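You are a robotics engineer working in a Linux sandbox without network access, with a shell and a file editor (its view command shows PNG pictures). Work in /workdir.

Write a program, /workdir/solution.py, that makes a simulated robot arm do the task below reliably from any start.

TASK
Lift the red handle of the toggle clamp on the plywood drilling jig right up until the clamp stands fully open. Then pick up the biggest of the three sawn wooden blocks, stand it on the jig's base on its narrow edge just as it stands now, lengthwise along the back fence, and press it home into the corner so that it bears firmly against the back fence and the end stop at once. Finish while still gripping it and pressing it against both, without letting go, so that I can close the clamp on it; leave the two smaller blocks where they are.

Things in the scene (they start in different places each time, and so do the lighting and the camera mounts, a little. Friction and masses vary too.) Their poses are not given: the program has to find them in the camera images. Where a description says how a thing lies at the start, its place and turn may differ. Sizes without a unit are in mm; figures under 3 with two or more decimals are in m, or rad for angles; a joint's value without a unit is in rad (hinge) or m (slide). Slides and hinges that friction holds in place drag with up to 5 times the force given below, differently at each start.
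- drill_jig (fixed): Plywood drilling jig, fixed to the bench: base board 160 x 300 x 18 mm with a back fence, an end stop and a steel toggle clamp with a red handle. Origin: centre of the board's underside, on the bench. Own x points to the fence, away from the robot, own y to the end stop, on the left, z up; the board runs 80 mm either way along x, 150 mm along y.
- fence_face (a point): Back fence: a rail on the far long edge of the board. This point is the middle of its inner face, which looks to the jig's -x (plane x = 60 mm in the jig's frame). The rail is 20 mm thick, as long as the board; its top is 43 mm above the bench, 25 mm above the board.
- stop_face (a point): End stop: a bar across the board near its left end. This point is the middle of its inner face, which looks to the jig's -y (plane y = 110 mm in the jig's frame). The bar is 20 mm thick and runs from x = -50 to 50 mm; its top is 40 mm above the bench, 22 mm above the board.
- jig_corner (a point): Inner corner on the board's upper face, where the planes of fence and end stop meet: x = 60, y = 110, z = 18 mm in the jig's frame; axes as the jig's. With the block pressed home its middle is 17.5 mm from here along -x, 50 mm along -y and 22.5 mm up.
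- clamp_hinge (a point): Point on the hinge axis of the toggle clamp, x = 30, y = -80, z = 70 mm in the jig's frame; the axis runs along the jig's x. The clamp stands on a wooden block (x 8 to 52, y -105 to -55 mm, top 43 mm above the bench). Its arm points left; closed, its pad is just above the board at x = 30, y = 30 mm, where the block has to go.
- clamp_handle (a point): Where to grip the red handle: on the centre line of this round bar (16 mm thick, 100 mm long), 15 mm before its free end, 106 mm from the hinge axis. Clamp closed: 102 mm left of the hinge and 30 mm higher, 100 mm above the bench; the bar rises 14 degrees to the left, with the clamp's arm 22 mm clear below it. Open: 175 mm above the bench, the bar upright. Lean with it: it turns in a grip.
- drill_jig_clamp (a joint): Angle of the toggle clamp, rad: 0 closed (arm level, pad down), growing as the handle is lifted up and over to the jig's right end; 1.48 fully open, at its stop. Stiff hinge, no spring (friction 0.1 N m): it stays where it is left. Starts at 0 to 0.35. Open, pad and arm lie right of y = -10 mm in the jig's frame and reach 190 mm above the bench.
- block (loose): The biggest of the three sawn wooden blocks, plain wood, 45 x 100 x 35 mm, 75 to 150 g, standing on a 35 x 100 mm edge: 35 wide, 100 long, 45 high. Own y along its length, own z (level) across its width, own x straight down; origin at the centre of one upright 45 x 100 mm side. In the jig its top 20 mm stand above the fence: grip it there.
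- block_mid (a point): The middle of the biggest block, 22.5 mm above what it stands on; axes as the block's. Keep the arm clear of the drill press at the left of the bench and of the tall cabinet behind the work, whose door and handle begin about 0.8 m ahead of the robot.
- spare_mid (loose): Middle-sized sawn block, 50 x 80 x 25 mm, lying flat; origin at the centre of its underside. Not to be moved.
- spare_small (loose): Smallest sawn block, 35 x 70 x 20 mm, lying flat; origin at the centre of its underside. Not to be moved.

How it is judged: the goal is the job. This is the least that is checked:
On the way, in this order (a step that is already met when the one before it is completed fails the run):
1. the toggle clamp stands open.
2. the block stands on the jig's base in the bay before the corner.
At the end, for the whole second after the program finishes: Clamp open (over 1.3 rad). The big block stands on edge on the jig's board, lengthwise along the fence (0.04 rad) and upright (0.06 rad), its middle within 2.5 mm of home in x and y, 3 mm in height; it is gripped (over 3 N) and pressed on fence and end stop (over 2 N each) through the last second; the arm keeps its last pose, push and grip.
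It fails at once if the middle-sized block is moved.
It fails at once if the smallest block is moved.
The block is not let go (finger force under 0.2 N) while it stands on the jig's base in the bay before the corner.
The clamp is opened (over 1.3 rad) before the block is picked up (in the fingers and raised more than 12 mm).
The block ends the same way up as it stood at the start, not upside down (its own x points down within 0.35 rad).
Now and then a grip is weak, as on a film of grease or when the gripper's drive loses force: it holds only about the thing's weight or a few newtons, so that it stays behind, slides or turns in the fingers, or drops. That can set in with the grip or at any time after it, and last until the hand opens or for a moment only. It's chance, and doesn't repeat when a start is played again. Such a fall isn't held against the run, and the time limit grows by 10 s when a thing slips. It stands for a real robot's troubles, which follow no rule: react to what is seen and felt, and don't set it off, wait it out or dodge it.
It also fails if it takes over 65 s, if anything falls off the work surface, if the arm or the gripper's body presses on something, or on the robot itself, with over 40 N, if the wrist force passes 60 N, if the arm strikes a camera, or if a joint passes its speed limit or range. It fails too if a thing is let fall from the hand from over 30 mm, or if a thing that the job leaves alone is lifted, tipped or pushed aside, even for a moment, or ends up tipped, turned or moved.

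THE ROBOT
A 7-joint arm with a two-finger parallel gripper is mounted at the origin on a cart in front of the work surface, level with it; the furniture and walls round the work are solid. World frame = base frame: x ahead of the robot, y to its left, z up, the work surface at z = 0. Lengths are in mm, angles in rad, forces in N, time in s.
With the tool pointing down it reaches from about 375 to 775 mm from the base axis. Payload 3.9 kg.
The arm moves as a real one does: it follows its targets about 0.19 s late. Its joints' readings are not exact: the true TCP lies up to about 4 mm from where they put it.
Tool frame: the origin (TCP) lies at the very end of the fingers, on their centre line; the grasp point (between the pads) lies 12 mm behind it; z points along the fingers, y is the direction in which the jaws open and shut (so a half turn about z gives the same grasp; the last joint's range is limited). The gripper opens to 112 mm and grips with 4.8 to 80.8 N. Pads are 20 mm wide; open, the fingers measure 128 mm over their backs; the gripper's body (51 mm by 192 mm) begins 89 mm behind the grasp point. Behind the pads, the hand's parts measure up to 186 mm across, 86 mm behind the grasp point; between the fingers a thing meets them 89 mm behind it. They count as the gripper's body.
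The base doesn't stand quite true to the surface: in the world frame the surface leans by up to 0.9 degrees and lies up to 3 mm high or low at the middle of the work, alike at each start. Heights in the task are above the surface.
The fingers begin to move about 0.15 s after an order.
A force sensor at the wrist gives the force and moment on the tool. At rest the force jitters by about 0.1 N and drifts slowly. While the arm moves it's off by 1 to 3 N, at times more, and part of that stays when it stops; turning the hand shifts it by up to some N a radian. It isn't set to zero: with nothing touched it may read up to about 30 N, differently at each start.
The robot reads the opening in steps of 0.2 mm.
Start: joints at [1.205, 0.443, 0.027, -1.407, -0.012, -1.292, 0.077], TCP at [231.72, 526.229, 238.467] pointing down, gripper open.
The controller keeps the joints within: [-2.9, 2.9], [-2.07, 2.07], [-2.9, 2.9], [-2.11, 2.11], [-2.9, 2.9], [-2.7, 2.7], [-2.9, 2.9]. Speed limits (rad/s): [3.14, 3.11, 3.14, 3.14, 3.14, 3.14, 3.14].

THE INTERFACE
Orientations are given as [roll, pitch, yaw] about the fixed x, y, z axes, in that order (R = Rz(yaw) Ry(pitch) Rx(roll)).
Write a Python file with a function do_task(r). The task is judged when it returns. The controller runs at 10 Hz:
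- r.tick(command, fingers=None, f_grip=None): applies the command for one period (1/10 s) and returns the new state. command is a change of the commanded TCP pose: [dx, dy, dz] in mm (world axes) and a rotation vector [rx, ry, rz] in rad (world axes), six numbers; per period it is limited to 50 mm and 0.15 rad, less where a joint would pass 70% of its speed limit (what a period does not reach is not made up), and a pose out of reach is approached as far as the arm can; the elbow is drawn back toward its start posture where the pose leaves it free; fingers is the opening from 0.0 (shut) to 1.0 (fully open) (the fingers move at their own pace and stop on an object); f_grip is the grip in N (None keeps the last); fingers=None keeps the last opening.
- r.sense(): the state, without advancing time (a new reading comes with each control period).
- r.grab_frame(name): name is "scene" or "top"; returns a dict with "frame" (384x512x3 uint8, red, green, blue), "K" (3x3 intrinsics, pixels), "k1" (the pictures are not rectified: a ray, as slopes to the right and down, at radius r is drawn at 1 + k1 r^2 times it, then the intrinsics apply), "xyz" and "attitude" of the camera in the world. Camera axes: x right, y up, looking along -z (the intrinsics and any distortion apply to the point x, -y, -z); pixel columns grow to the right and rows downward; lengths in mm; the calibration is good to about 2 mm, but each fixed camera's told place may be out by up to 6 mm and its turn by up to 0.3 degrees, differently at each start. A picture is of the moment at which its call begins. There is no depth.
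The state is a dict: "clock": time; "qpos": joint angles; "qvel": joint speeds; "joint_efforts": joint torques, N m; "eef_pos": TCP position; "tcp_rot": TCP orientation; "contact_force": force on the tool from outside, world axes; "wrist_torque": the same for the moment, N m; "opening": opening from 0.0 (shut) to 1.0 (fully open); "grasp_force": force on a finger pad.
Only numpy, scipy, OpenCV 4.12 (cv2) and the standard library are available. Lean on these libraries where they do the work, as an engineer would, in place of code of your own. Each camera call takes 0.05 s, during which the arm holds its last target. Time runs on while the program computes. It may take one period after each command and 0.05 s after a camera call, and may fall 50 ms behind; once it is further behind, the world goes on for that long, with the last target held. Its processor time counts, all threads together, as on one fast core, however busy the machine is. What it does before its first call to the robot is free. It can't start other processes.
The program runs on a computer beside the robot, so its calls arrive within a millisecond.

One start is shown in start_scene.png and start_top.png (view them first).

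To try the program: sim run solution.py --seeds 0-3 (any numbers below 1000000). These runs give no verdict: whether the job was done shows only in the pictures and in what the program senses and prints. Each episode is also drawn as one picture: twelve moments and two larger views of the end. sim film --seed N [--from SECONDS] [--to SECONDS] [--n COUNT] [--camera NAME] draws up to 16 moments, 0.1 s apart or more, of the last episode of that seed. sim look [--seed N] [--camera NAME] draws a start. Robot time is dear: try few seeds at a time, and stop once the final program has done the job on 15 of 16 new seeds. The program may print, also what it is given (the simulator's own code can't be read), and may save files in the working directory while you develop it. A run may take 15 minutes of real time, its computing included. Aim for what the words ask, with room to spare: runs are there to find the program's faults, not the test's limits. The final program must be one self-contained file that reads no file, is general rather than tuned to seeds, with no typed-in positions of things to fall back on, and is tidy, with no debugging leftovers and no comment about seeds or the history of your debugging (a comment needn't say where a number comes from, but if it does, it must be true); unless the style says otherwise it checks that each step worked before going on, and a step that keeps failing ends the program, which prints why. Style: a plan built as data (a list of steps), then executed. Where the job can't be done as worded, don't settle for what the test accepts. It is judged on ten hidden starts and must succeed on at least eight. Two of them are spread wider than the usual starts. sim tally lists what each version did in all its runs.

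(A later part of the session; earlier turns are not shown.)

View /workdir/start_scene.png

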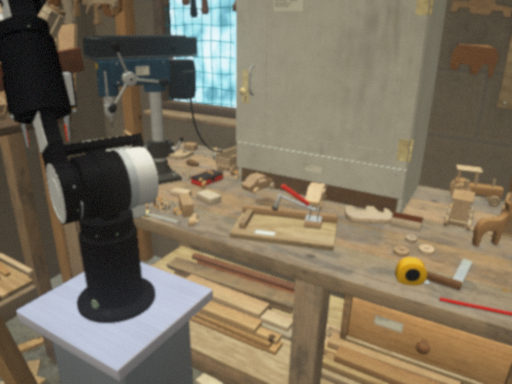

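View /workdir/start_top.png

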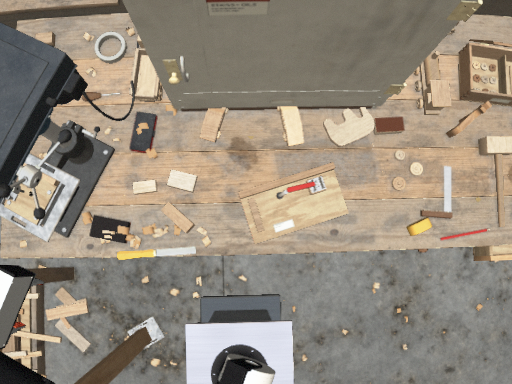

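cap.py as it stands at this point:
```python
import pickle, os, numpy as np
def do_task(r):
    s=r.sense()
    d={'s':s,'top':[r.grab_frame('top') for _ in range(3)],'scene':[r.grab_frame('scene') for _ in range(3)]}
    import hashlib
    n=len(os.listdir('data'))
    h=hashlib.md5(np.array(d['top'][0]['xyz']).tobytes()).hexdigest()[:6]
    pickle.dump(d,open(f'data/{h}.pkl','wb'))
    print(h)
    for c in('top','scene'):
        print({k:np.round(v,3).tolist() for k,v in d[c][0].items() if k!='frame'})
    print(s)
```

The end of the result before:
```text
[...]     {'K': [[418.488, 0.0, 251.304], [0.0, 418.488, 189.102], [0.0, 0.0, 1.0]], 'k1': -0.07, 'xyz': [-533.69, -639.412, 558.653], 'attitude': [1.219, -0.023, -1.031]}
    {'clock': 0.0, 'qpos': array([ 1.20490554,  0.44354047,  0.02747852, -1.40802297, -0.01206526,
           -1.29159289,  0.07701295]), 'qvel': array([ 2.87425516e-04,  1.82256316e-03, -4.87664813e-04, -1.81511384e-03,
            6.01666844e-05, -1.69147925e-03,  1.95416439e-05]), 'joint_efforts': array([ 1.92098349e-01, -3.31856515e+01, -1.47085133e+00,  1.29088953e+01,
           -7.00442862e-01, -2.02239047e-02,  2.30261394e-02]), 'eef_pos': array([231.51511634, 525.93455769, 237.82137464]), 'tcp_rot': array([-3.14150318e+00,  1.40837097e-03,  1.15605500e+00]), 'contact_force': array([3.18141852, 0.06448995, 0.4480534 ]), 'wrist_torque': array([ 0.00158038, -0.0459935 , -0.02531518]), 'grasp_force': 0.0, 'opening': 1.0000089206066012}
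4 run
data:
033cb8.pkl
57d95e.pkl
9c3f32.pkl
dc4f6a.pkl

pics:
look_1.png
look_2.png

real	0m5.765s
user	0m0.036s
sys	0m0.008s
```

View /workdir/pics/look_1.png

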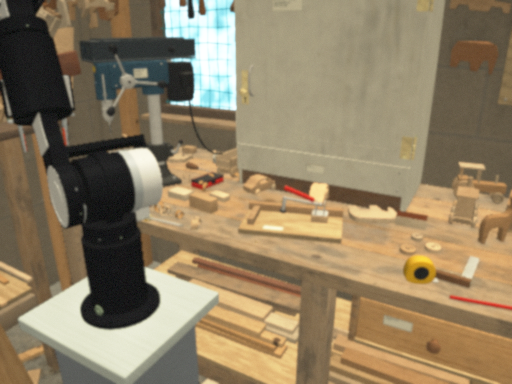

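```bash
cd /workdir; cat > cap.py <<'E'
import pickle, hashlib, numpy as np
def do_task(r):
    d={'s':r.sense(),'top':[r.grab_frame('top') for _ in range(3)],'scene':[r.grab_frame('scene') for _ in range(3)]}
    h=hashlib.md5(np.array(d['top'][0]['xyz']).tobytes()).hexdigest()[:6]
    pickle.dump(d,open(f'data/{h}.pkl','wb'))
    print('ID',h)
E
mv data/9c3f32.pkl data/s0.pkl; mv data/033cb8.pkl data/s1.pkl; mv data/57d95e.pkl data/s2.pkl; mv data/dc4f6a.pkl data/s3.pkl
sim run cap.py --seeds 4-23 > cap.log; awk '/^seed/{s=$2; sub(":","",s)} /ID/{system("mv data/"$2".pkl data/s"s".pkl")}' cap.log; ls data
cat > vz.py <<'E'
import pickle,numpy as np,cv2
from scipy.spatial.transform import Rotation as Ro
def load(i): return pickle.load(open(f'/workdir/data/s{i}.pkl','rb'))
def proj(f,P):
    R=Ro.from_euler('xyz',f['attitude']).as_matrix()
    c=(np.asarray(P,float)-f['xyz'])@R
    x=c[...,0]/-c[...,2];y=c[...,1]/c[...,2]
    s=1+f['k1']*(x*x+y*y);K=np.array(f['K'])
    return np.stack([K[0,0]*x*s+K[0,2],K[1,1]*y*s+K[1,2]],-1)
def ortho(f,z,xr=(330,800),yr=(-380,450),res=1.5):
    X,Y=np.meshgrid(np.arange(xr[1],xr[0],-res),np.arange(yr[1],yr[0],-res),indexing='ij')
    uv=proj(f,np.stack([X,Y,0*X+z],-1)).astype(np.float32)
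    return cv2.remap(f['frame'],uv[...,0],uv[...,1],cv2.INTER_CUBIC)
if __name__=='__main__':
  for k in range(2):
    im=[]
    for i in range(12*k,12*k+12):
        o=ortho(load(i)['top'][0],30)[...,::-1].copy();cv2.putText(o,str(i),(5,20),0,.7,(0,255,0),2);im.append(o)
    cv2.imwrite(f'/tmp/m{k}.png',np.vstack([np.hstack(im[j:j+3]) for j in range(0,12,3)]))
E
python3 vz.py
```

View /tmp/m0.png

View /tmp/m1.png

```text
s0.pkl
s1.pkl
s10.pkl
s11.pkl
s12.pkl
s13.pkl
s14.pkl
s15.pkl
s16.pkl
s17.pkl
s18.pkl
s19.pkl
s2.pkl
s20.pkl
s21.pkl
s22.pkl
s23.pkl
s3.pkl
s4.pkl
s5.pkl
s6.pkl
s7.pkl
s8.pkl
s9.pkl
```

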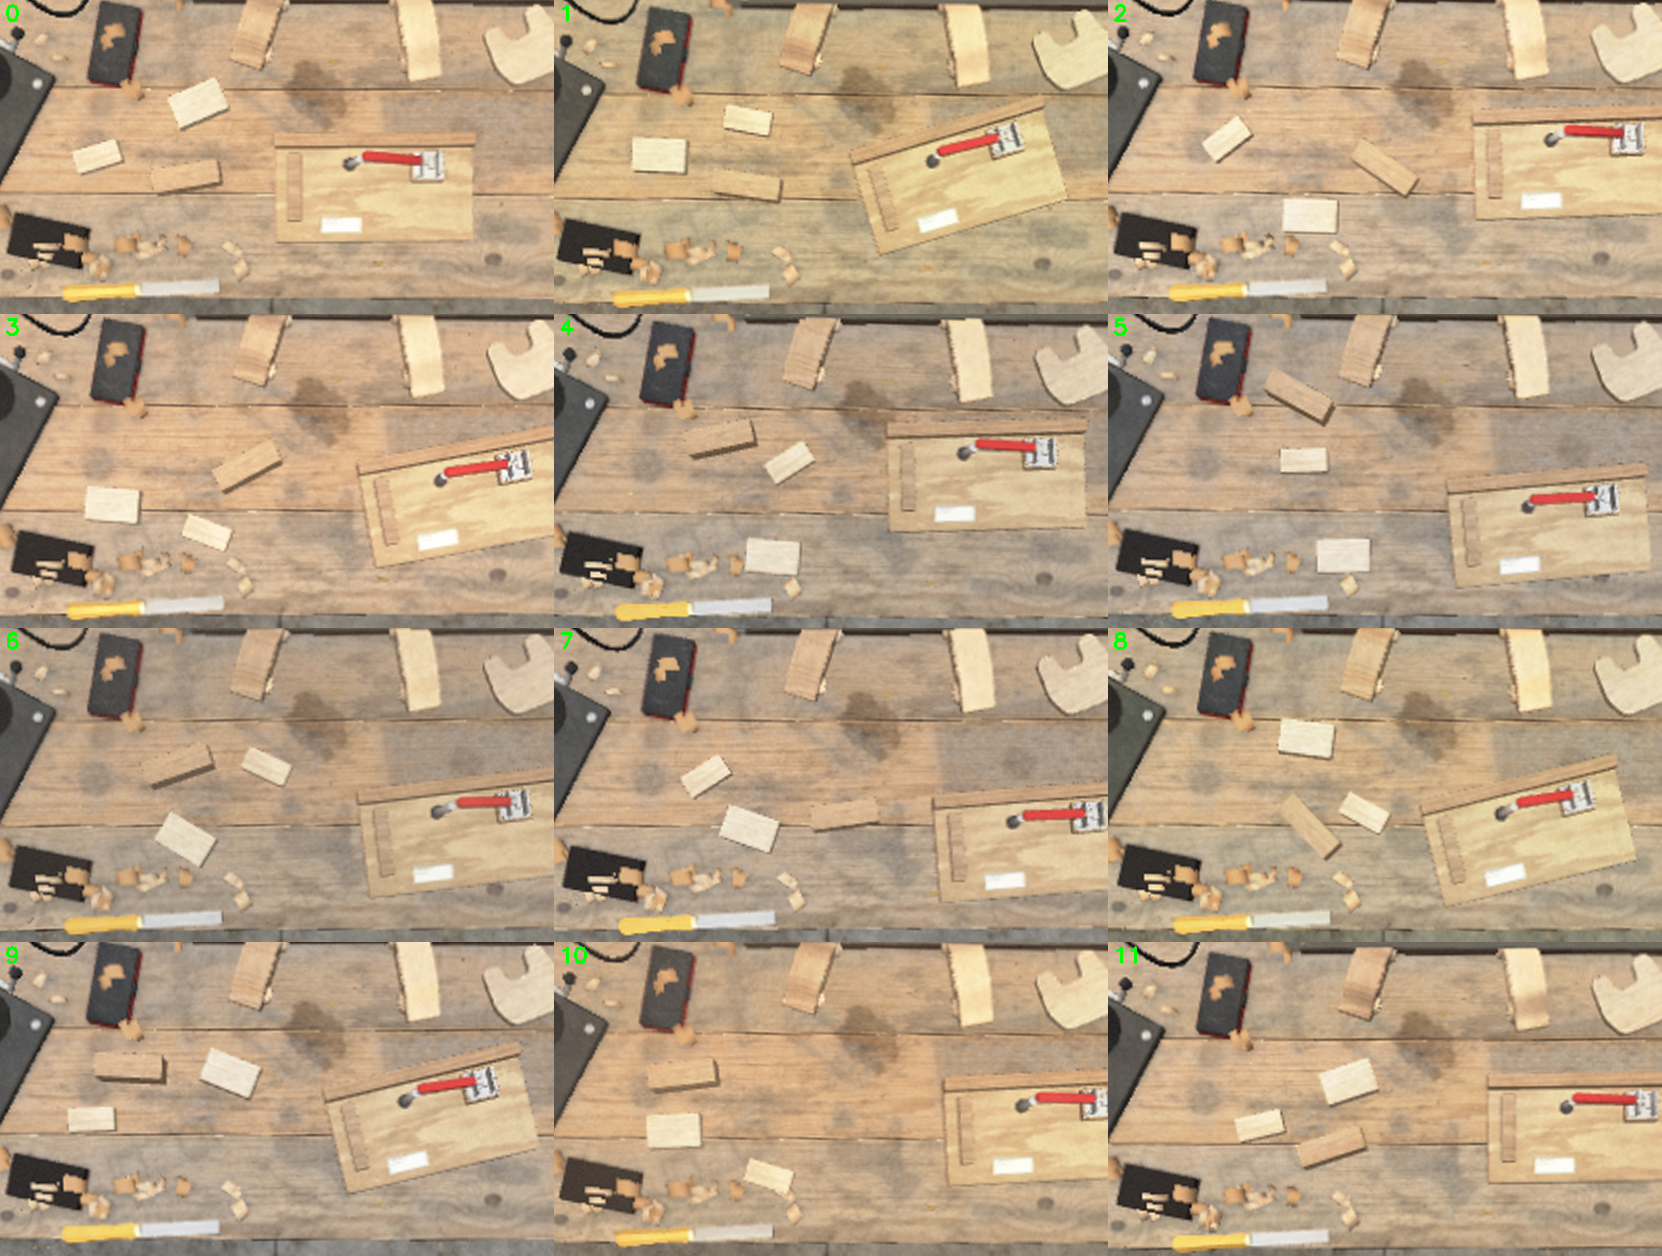

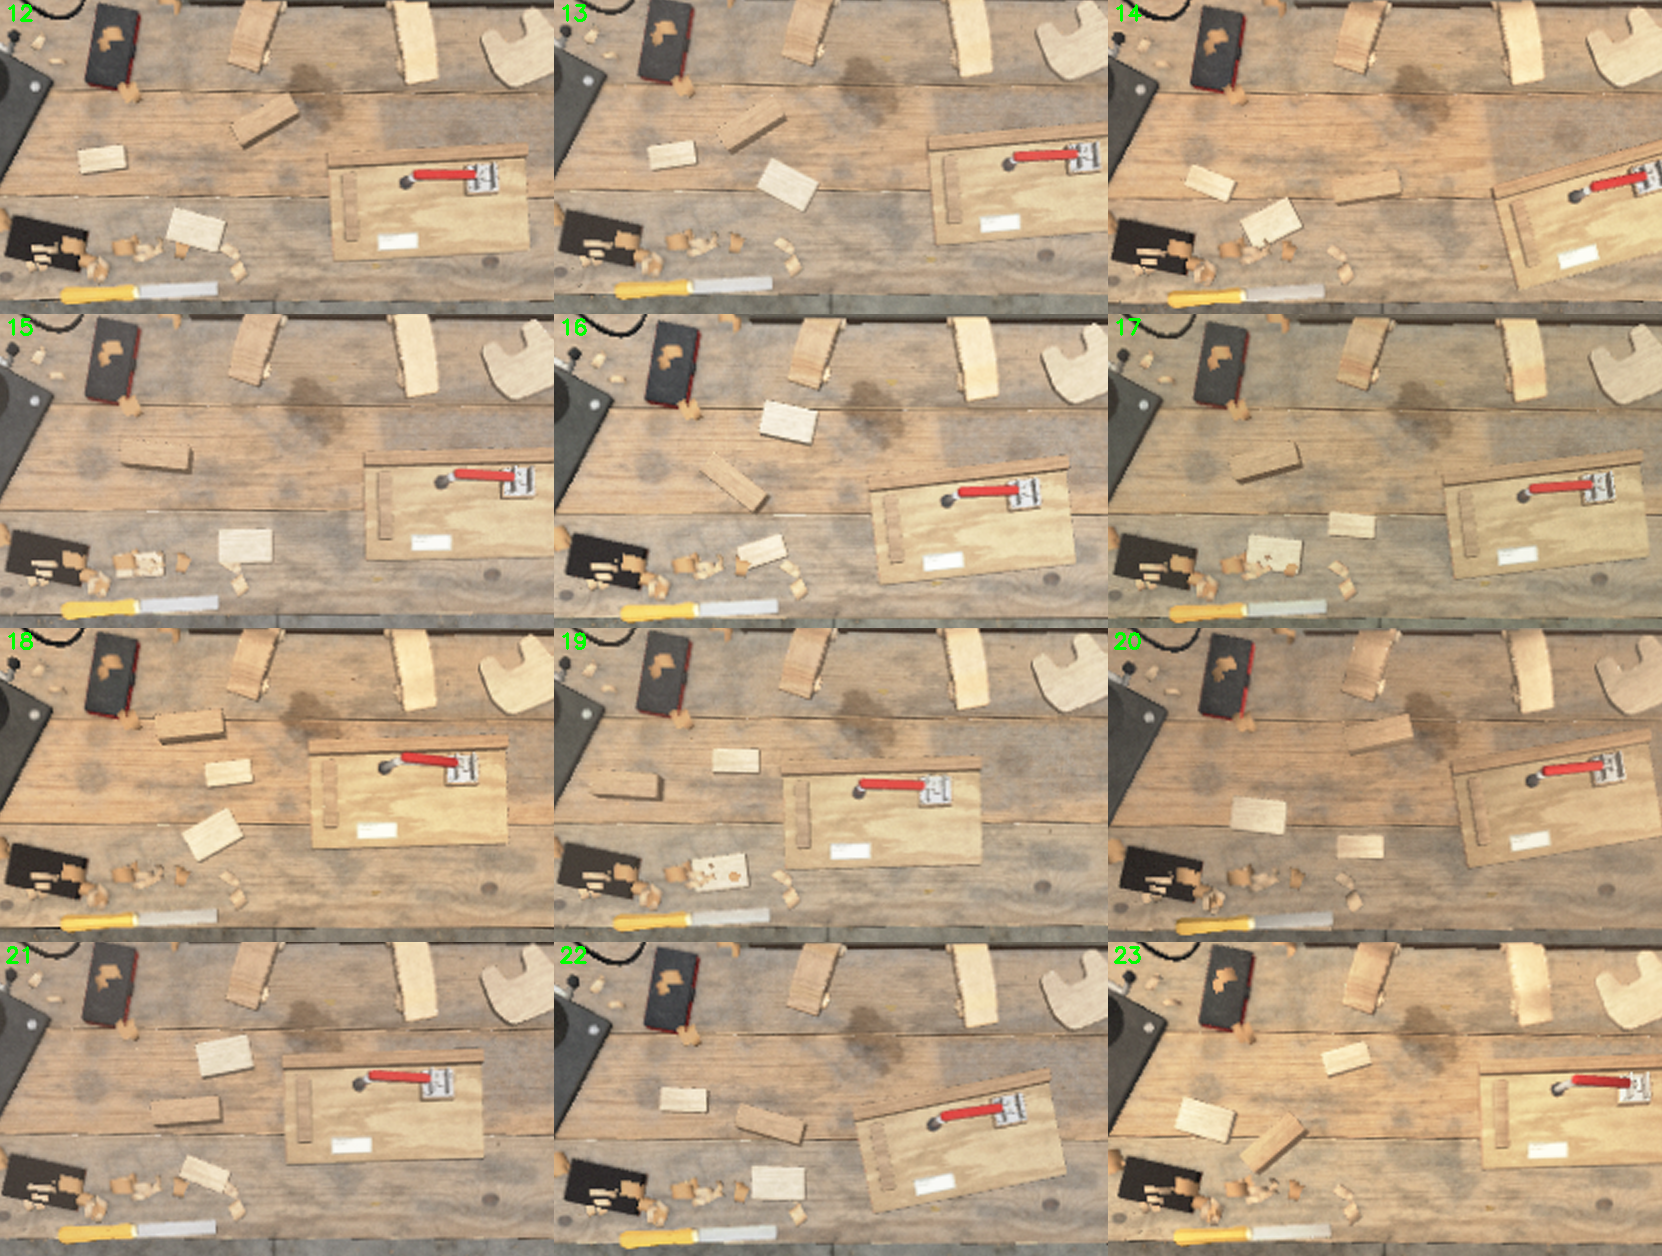

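```bash
cd /workdir; python3 -c "
from vz import *
im=[]
for i in [0,1,3,7,8,13,14,15,19,20,23,17]:
    d=load(i);a=np.mean([f['frame'] for f in d['scene']],0).astype(np.uint8)
    o=cv2.resize(a[160:260,130:400,::-1],None,fx=3,fy=3,interpolation=cv2.INTER_CUBIC);cv2.putText(o,str(i),(5,20),0,.7,(0,255,0),2);im.append(o)
    print(i,[np.std(d[c][0]['frame'].astype(float)-d[c][1]['frame'])/1.414 for c in ('top','scene')],d['top'][0]['xyz']-d['top'][1]['xyz'])
cv2.imwrite('/tmp/m0.png',np.vstack([np.hstack(im[j:j+2]) for j in range(0,12,2)]))
im=[]
for i in [7,14,13,8]:
    d=load(i);a=np.mean([f['frame'] for f in d['top']],0).astype(np.uint8)
    o=cv2.resize(a[135:255,130:410,::-1],None,fx=3.5,fy=3.5,interpolation=cv2.INTER_NEAREST);im.append(o)
cv2.imwrite('/tmp/m1.png',np.vstack([np.hstack(im[j:j+2]) for j in range(0,4,2)]))
"
```

View /tmp/m0.png

View /tmp/m1.png

```text
0 [np.float64(1.6128474582201022), np.float64(1.7475445958588613)] [0. 0. 0.]
1 [np.float64(1.6344516346537332), np.float64(1.7547217619397066)] [0. 0. 0.]
3 [np.float64(1.621405164256956), np.float64(1.8104016598873671)] [0. 0. 0.]
7 [np.float64(1.660555591436173), np.float64(1.7390431610829875)] [0. 0. 0.]
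8 [np.float64(1.653671900290477), np.float64(1.903433530732877)] [0. 0. 0.]
13 [np.float64(1.5933401932283302), np.float64(1.9473463316152215)] [0. 0. 0.]
14 [np.float64(1.623523212985417), np.float64(1.7086993601344298)] [0. 0. 0.]
15 [np.float64(1.5823654138603038), np.float64(1.794197766285053)] [0. 0. 0.]
19 [np.float64(1.6141884139511335), np.float64(1.890697903331427)] [0. 0. 0.]
20 [np.float64(1.647416751863859), np.float64(1.674704045351922)] [0. 0. 0.]
23 [np.float64(1.6279456317467402), np.float64(1.8335120020914117)] [0. 0. 0.]
17 [np.float64(1.6470436869630334), np.float64(1.777023651768301)] [0. 0. 0.]
```

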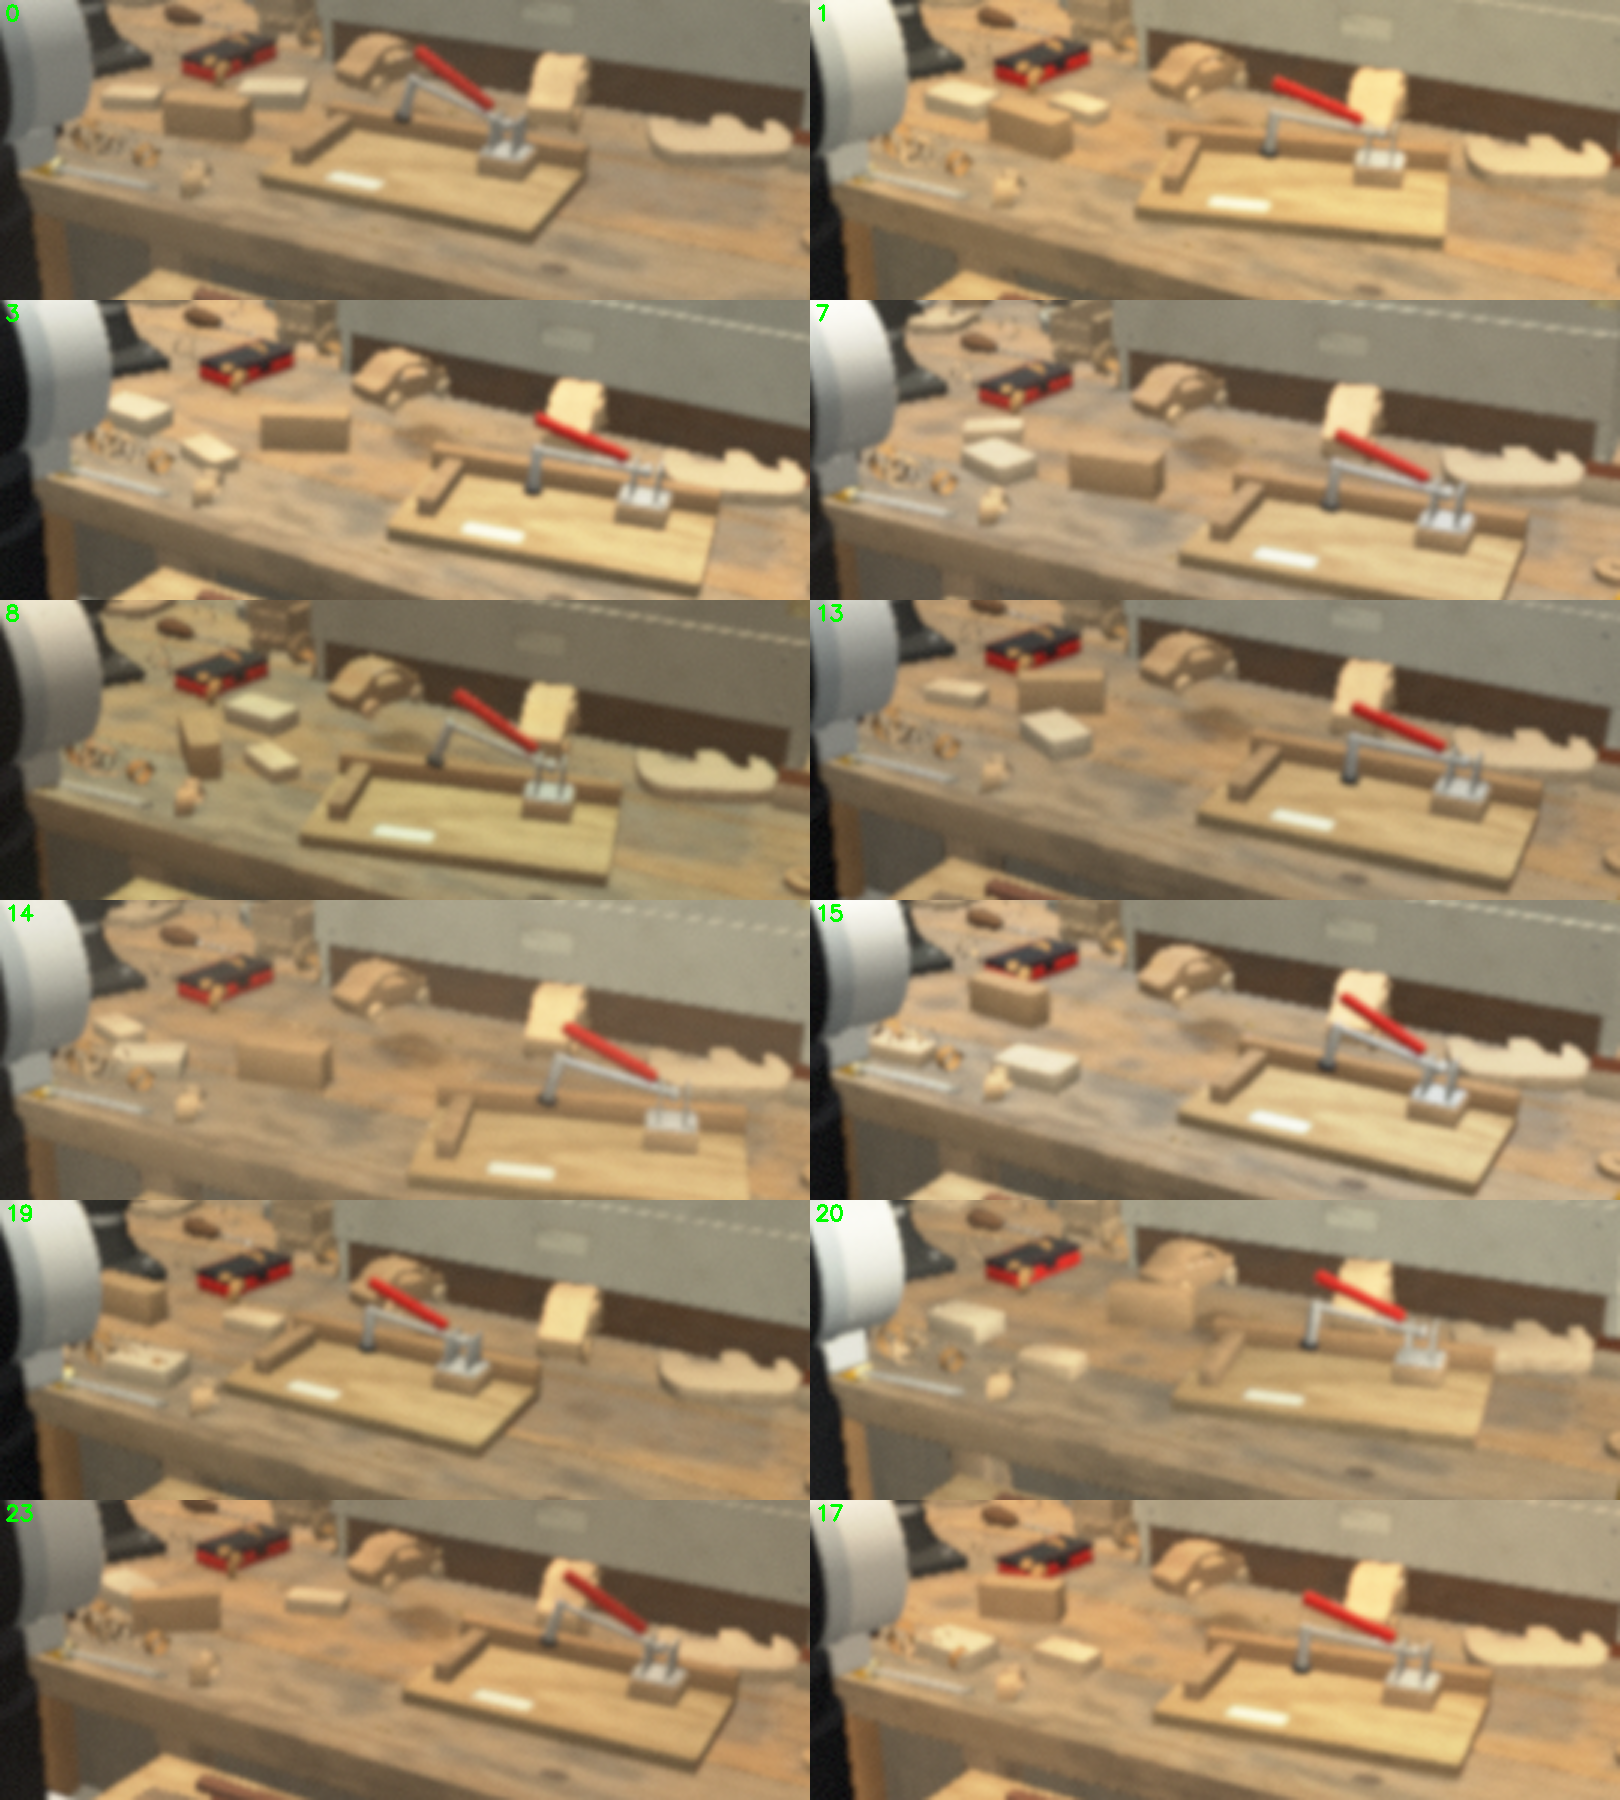

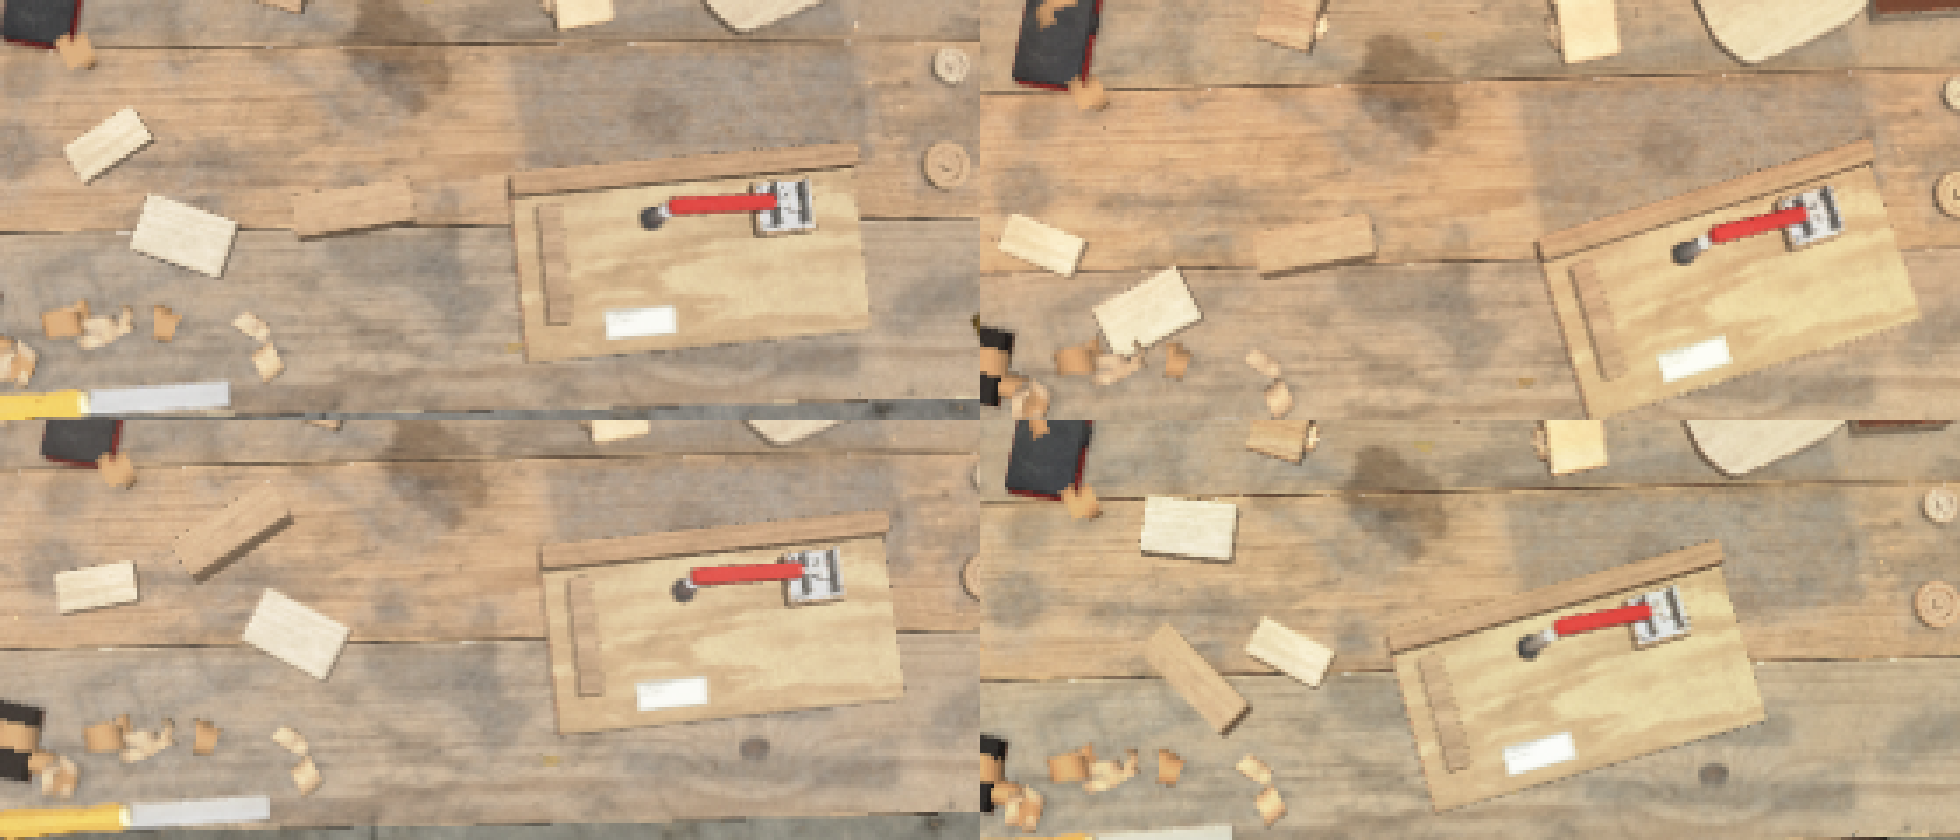

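```bash
cd /workdir; cat > vis.py <<'E'
import itertools

import cv2
import numpy as np
from scipy.ndimage import maximum_filter
from scipy.spatial.transform import Rotation

# ---------------------------------------------------------------- geometry (mm, rad)
# Boxes are (low corner, high corner) in the thing's own frame, z up from its underside.
BOARD_TOP = 18.0
JIG_BOXES = [((-80, -150, 0), (60, 150, BOARD_TOP)),     # board, up to the fence
             ((60, -150, BOARD_TOP), (80, 150, 43)),     # fence
             ((-50, 110, BOARD_TOP), (50, 130, 40)),     # end stop
             ((8, -105, BOARD_TOP), (52, -55, 43))]      # foot of the clamp
BLOCK_HEIGHT, BLOCK_WIDTH = 45.0, 35.0
BLOCK_BOX = ((-17.5, -50, 0), (17.5, 50, BLOCK_HEIGHT))
HINGE = np.array([30.0, -80.0, 70.0])
HANDLE_POINT = np.array([0.0, 102.0, 30.0])              # from the hinge, clamp closed
HANDLE_AXIS = np.array([0.0, np.cos(np.radians(14)), np.sin(np.radians(14))])
CLAMP_OPEN = 1.48
UP = np.array([0.0, 0.0, 1.0])


class StepFailed(Exception):
    """A step did not do what it should; the message says why."""


def turn(axis, angle):
    return Rotation.from_euler(axis, angle)


def place(poses, points):
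    """Points of a thing, in the world, for its poses [..., (x, y, z, yaw)]."""
    poses, points = np.asarray(poses, float), np.asarray(points, float)
    p = poses.reshape(poses.shape[:-1] + (1,) * (points.ndim - 1) + (4,))
    c, s = np.cos(p[..., 3]), np.sin(p[..., 3])
    x, y, z = np.moveaxis(points, -1, 0)
    return np.stack([p[..., 0] + c * x - s * y, p[..., 1] + s * x + c * y, p[..., 2] + z], -1)


def local(pose, points):
    """World points in the frame of a thing at pose (x, y, z, yaw)."""
    return (np.asarray(points, float) - pose[:3]) @ turn('z', pose[3]).as_matrix()


def handle_point(angle, along=0.0):
    """A point on the handle's centre line in the jig's frame, `along` from the given grip point."""
    return HINGE + turn('x', angle).apply(HANDLE_POINT + np.multiply.outer(along, HANDLE_AXIS))


# ---------------------------------------------------------------- vision
def sample(image, uv):
    flat = uv.reshape(-1, 2).astype(np.float32)
    rows = np.pad(flat, ((0, -len(flat) % 256), (0, 0))).reshape(-1, 256, 2)
    out = cv2.remap(image, rows, None, cv2.INTER_LINEAR, borderMode=cv2.BORDER_REPLICATE)
    return out.reshape((-1,) + image.shape[2:])[:len(flat)].reshape(uv.shape[:-1] + image.shape[2:])


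class View:
    """The mean of a few frames of one camera, with its calibration."""

    def __init__(self, shots, shift=(0.0, 0.0)):
        shot = shots[0]
        self.K, self.k1 = np.asarray(shot['K'], float), shot['k1']
        self.origin = np.asarray(shot['xyz'], float)
        self.axes = Rotation.from_euler('xyz', shot['attitude']).as_matrix() * [1, -1, -1]
        self.shift = np.array(shift)
        rgb = np.mean([s['frame'] for s in shots], 0).astype(np.float32)
        red, green, blue = np.moveaxis(np.log(rgb + 10), -1, 0)
        self.redness = np.clip(red - np.maximum(green, blue) - 0.45, 0, 0.6) / 0.6
        # Brightness and two hues, on a log scale so that the light's strength and tint drop out.
        self.colour = np.dstack([(red + green + blue) / 3, 1.5 * (red - blue), 3 * (red - green)])
        smooth = cv2.GaussianBlur(self.colour, (0, 0), 0.6)
        self.du = cv2.Sobel(smooth, -1, 1, 0, ksize=1, scale=0.5)
        self.dv = cv2.Sobel(smooth, -1, 0, 1, ksize=1, scale=0.5)

    def project(self, points):
        c = (points - self.origin) @ self.axes
        slope = c[..., :2] / c[..., 2:]
        slope = slope * (1 + self.k1 * np.sum(slope ** 2, -1, keepdims=True))
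        return slope * np.diag(self.K)[:2] + self.K[:2, 2] + self.shift

    def on_plane(self, uv, z):
        pixels = np.reshape(uv - self.shift, (-1, 1, 2))
        slope = cv2.undistortPoints(pixels, self.K, np.array([self.k1, 0, 0, 0]))[:, 0]
        rays = np.c_[slope, np.ones(len(slope))] @ self.axes.T
        return self.origin + rays * (z - self.origin[2]) / rays[:, 2:]

    def visible_edges(self, boxes, pose, piece):
        """Sample points [piece of edge, point, xyz] on those box edges that face the camera."""
        eye, pieces = local(pose, self.origin), []
        for box in np.array(boxes, float):
            facing = [eye < box[0], eye > box[1]]
            for axis, a, b in itertools.product(range(3), (0, 1), (0, 1)):
                i, j = (axis + 1) % 3, (axis + 2) % 3
                if facing[a][i] or facing[b][j]:
                    ends = box.copy()
                    ends[:, i], ends[:, j] = box[a, i], box[b, j]
                    if np.linalg.norm(np.diff(self.project(place(pose, ends)), axis=0)) > 4:
                        count = max(1, round((box[1, axis] - box[0, axis]) / piece))
                        t = (np.arange(count * 6) + 0.5) / (count * 6)
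                        pieces.append((ends[0] + t[:, None] * (ends[1] - ends[0])).reshape(count, 6, 3))
        return np.concatenate(pieces)

    def edge_score(self, uv):
        """How well pieces of edge [..., piece, point, uv] lie on steps in the picture, 0 to 1."""
        along = uv[..., -1:, :] - uv[..., :1, :]
        along /= np.linalg.norm(along, axis=-1, keepdims=True)
        step = sample(self.du, uv) * along[..., 1:] - sample(self.dv, uv) * along[..., :1]
        strength = np.maximum(np.linalg.norm(step.mean(-2), axis=-1)
                              - 0.5 * np.linalg.norm(step.std(-2), axis=-1), 0)
        return np.mean(strength / (strength + 0.04), -1)


def grid_search(score, start, step, reach, rounds):
    """Maximise score over grids of +-reach steps, halving the steps each round."""
    best, step = np.array(start, float), np.array(step, float)
    for _ in range(rounds):
        cells = itertools.product(*[range(-reach, reach + 1) if s else [0] for s in step])
        trials = best + np.array(list(cells)) * step
        scores = score(trials)
        best, step, reach = trials[np.argmax(scores)], step / 2, 1
    return best, scores.max()


def fit_boxes(views, boxes, pose, step, reach, rounds, piece):
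    edges = [v.visible_edges(boxes, pose, piece) for v in views]

    def score(poses):
        return np.mean([v.edge_score(v.project(place(poses, e))) for v, e in zip(views, edges)], 0)
    return grid_search(score, pose, step, reach, rounds)


def find_jig(top):
    """The jig's pose: each red bar in the picture proposes one, the jig's edges decide."""
    count, labels = cv2.connectedComponents((top.redness > 0.5).astype(np.uint8))
    middle, fits = handle_point(0.17, -35.0), []
    for label in np.flatnonzero(np.bincount(labels.ravel(), minlength=count)[1:] > 50) + 1:
        spots = top.on_plane(np.argwhere(labels == label)[:, ::-1].astype(float), middle[2])[:, :2]
        spread, axes = np.linalg.eigh(np.cov(spots.T))
        width, length = np.sqrt(12 * spread)
        if 9 < width < 28 and 55 < length < 125:
            yaw = np.arctan(-axes[0, 1] / axes[1, 1])
            centre = spots.mean(0) - turn('z', yaw).apply(middle)[:2]
            fits.append(fit_boxes([top], JIG_BOXES, np.r_[centre, 0, yaw], (3, 3, 0, 0.025), 5, 6, 50))
    pose, score = max(fits, key=lambda f: f[1], default=(None, 0))
    return pose, score


def align_view(view, jig):
    """Shift a view's calibration so that it sees the jig where the top camera does."""
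    uv = view.project(place(jig, view.visible_edges(JIG_BOXES, jig, 50)))
    shift, score = grid_search(lambda s: view.edge_score(uv + s[:, None, None]), (0, 0), (1, 1), 8, 4)
    view.shift = view.shift + shift
    return score


def clamp_angle(scene, jig):
    angles = np.arange(-0.1, 1.6, 0.01)
    bars = np.array([handle_point(a, np.linspace(-70, 10, 17)) for a in angles])
    seen = sample(cv2.GaussianBlur(scene.redness, (0, 0), 1.5), scene.project(place(jig, bars))).mean(1)
    return angles[np.argmax(seen)], seen.max()


def face_points(box, n=(4, 10), margin=4):
    (x0, y0, _), (x1, y1, z) = box
    x, y = np.meshgrid(np.linspace(x0 + margin, x1 - margin, n[0]), np.linspace(y0 + margin, y1 - margin, n[1]))
    return np.c_[x.ravel(), y.ravel(), np.full(x.size, z)]
E
cat > t1.py <<'E'
from vis import *
from vz import load
import time
ims=[]
for i in range(24):
    d=load(i);t=time.process_time();top=View(d['top']);sc=View(d['scene'])
    jig,s=find_jig(top);a=align_view(sc,jig);ang=clamp_angle(sc,jig)
    j2,s2=fit_boxes([sc],JIG_BOXES,jig,(2,2,0,.01),2,5,50)
    fc=np.median(sample(top.colour,top.project(place(jig,face_points(JIG_BOXES[1],(2,30),6)))).reshape(-1,3),0)
    print(i,jig.round(3),round(s,2),sc.shift,round(a,2),np.round(ang,2),(j2-jig).round(3),fc.round(2),round(time.process_time()-t,2))
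    row=[]
    for v,c in((top,'top'),(sc,'scene')):
        c0=v.project(jig[:3]+[0,0,40]).astype(int)-[65,45]
        o=cv2.resize(d[c][0]['frame'][c0[1]:c0[1]+90,c0[0]:c0[0]+130,::-1],None,fx=3,fy=3,interpolation=cv2.INTER_CUBIC)
        P=np.r_[v.visible_edges(JIG_BOXES,jig,50).reshape(-1,3),handle_point(ang[0],np.linspace(-85,15,11))]
        for u in (v.project(place(jig,P))-c0+.5)*3: o[int(u[1])%270,int(u[0])%390]=(255,0,0)
        row.append(o)
    ims.append(np.hstack(row))
ims=[ims[i] for i in (0,1,8,14,17,20,23,6)]
cv2.imwrite('/tmp/m0.png',np.vstack([np.hstack(ims[j:j+2]) for j in range(0,8,2)]))
E
python3 t1.py
```

View /tmp/m0.png

```text
0 [ 5.20355e+02 -1.12193e+02  0.00000e+00  6.00000e-03] 0.65 [ 0.5  -0.25] 0.61 [0.3 0.6] [-0.125 -0.375  0.    -0.003] [5.19 0.73 0.66] 0.31
1 [ 5.38155e+02 -1.57241e+02  0.00000e+00  2.96000e-01] 0.66 [ 3.5 -0.5] 0.66 [0.13 0.77] [ 0.125  0.375  0.    -0.013] [5.17 0.74 0.57] 0.26
2 [ 5.58833e+02 -2.48074e+02  0.00000e+00  3.20000e-02] 0.68 [-1.875  0.75 ] 0.63 [0.22 0.7 ] [-0.375  0.125  0.    -0.002] [5.2  0.69 0.62] 0.26
3 [ 5.26904e+02 -2.46272e+02  0.00000e+00  1.84000e-01] 0.65 [-2.5 -0.5] 0.68 [0.03 0.63] [ 0.625  0.25   0.    -0.006] [5.21 0.7  0.65] 0.26
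4 [ 5.58910e+02 -1.99292e+02  0.00000e+00  2.30000e-02] 0.66 [1.5 0. ] 0.64 [0.21 0.56] [ 0.625 -0.125  0.     0.006] [5.14 0.6  0.55] 0.25
5 [ 4.83487e+02 -2.11825e+02  0.00000e+00  9.10000e-02] 0.67 [-0.25  -0.125] 0.69 [0.02 0.71] [ 1.75   0.     0.    -0.014] [5.15 0.57 0.52] 0.26
Traceback (most recent call last):
  File "/workdir/t1.py", line 7, in <module>
    jig,s=find_jig(top);a=align_view(sc,jig);ang=clamp_angle(sc,jig)
                          ~~~~~~~~~~^^^^^^^^
  File "/workdir/vis.py", line 152, in align_view
    uv = view.project(place(jig, view.visible_edges(JIG_BOXES, jig, 50)))
                                 ~~~~~~~~~~~~~~~~~~^^^^^^^^^^^^^^^^^^^^
  File "/workdir/vis.py", line 91, in visible_edges
    eye, pieces = local(pose, self.origin), []
                  ~~~~~^^^^^^^^^^^^^^^^^^^
  File "/workdir/vis.py", line 43, in local
    return (np.asarray(points, float) - pose[:3]) @ turn('z', pose[3]).as_matrix()
                                        ~~~~^^^^
TypeError: 'NoneType' object is not subscriptable
```

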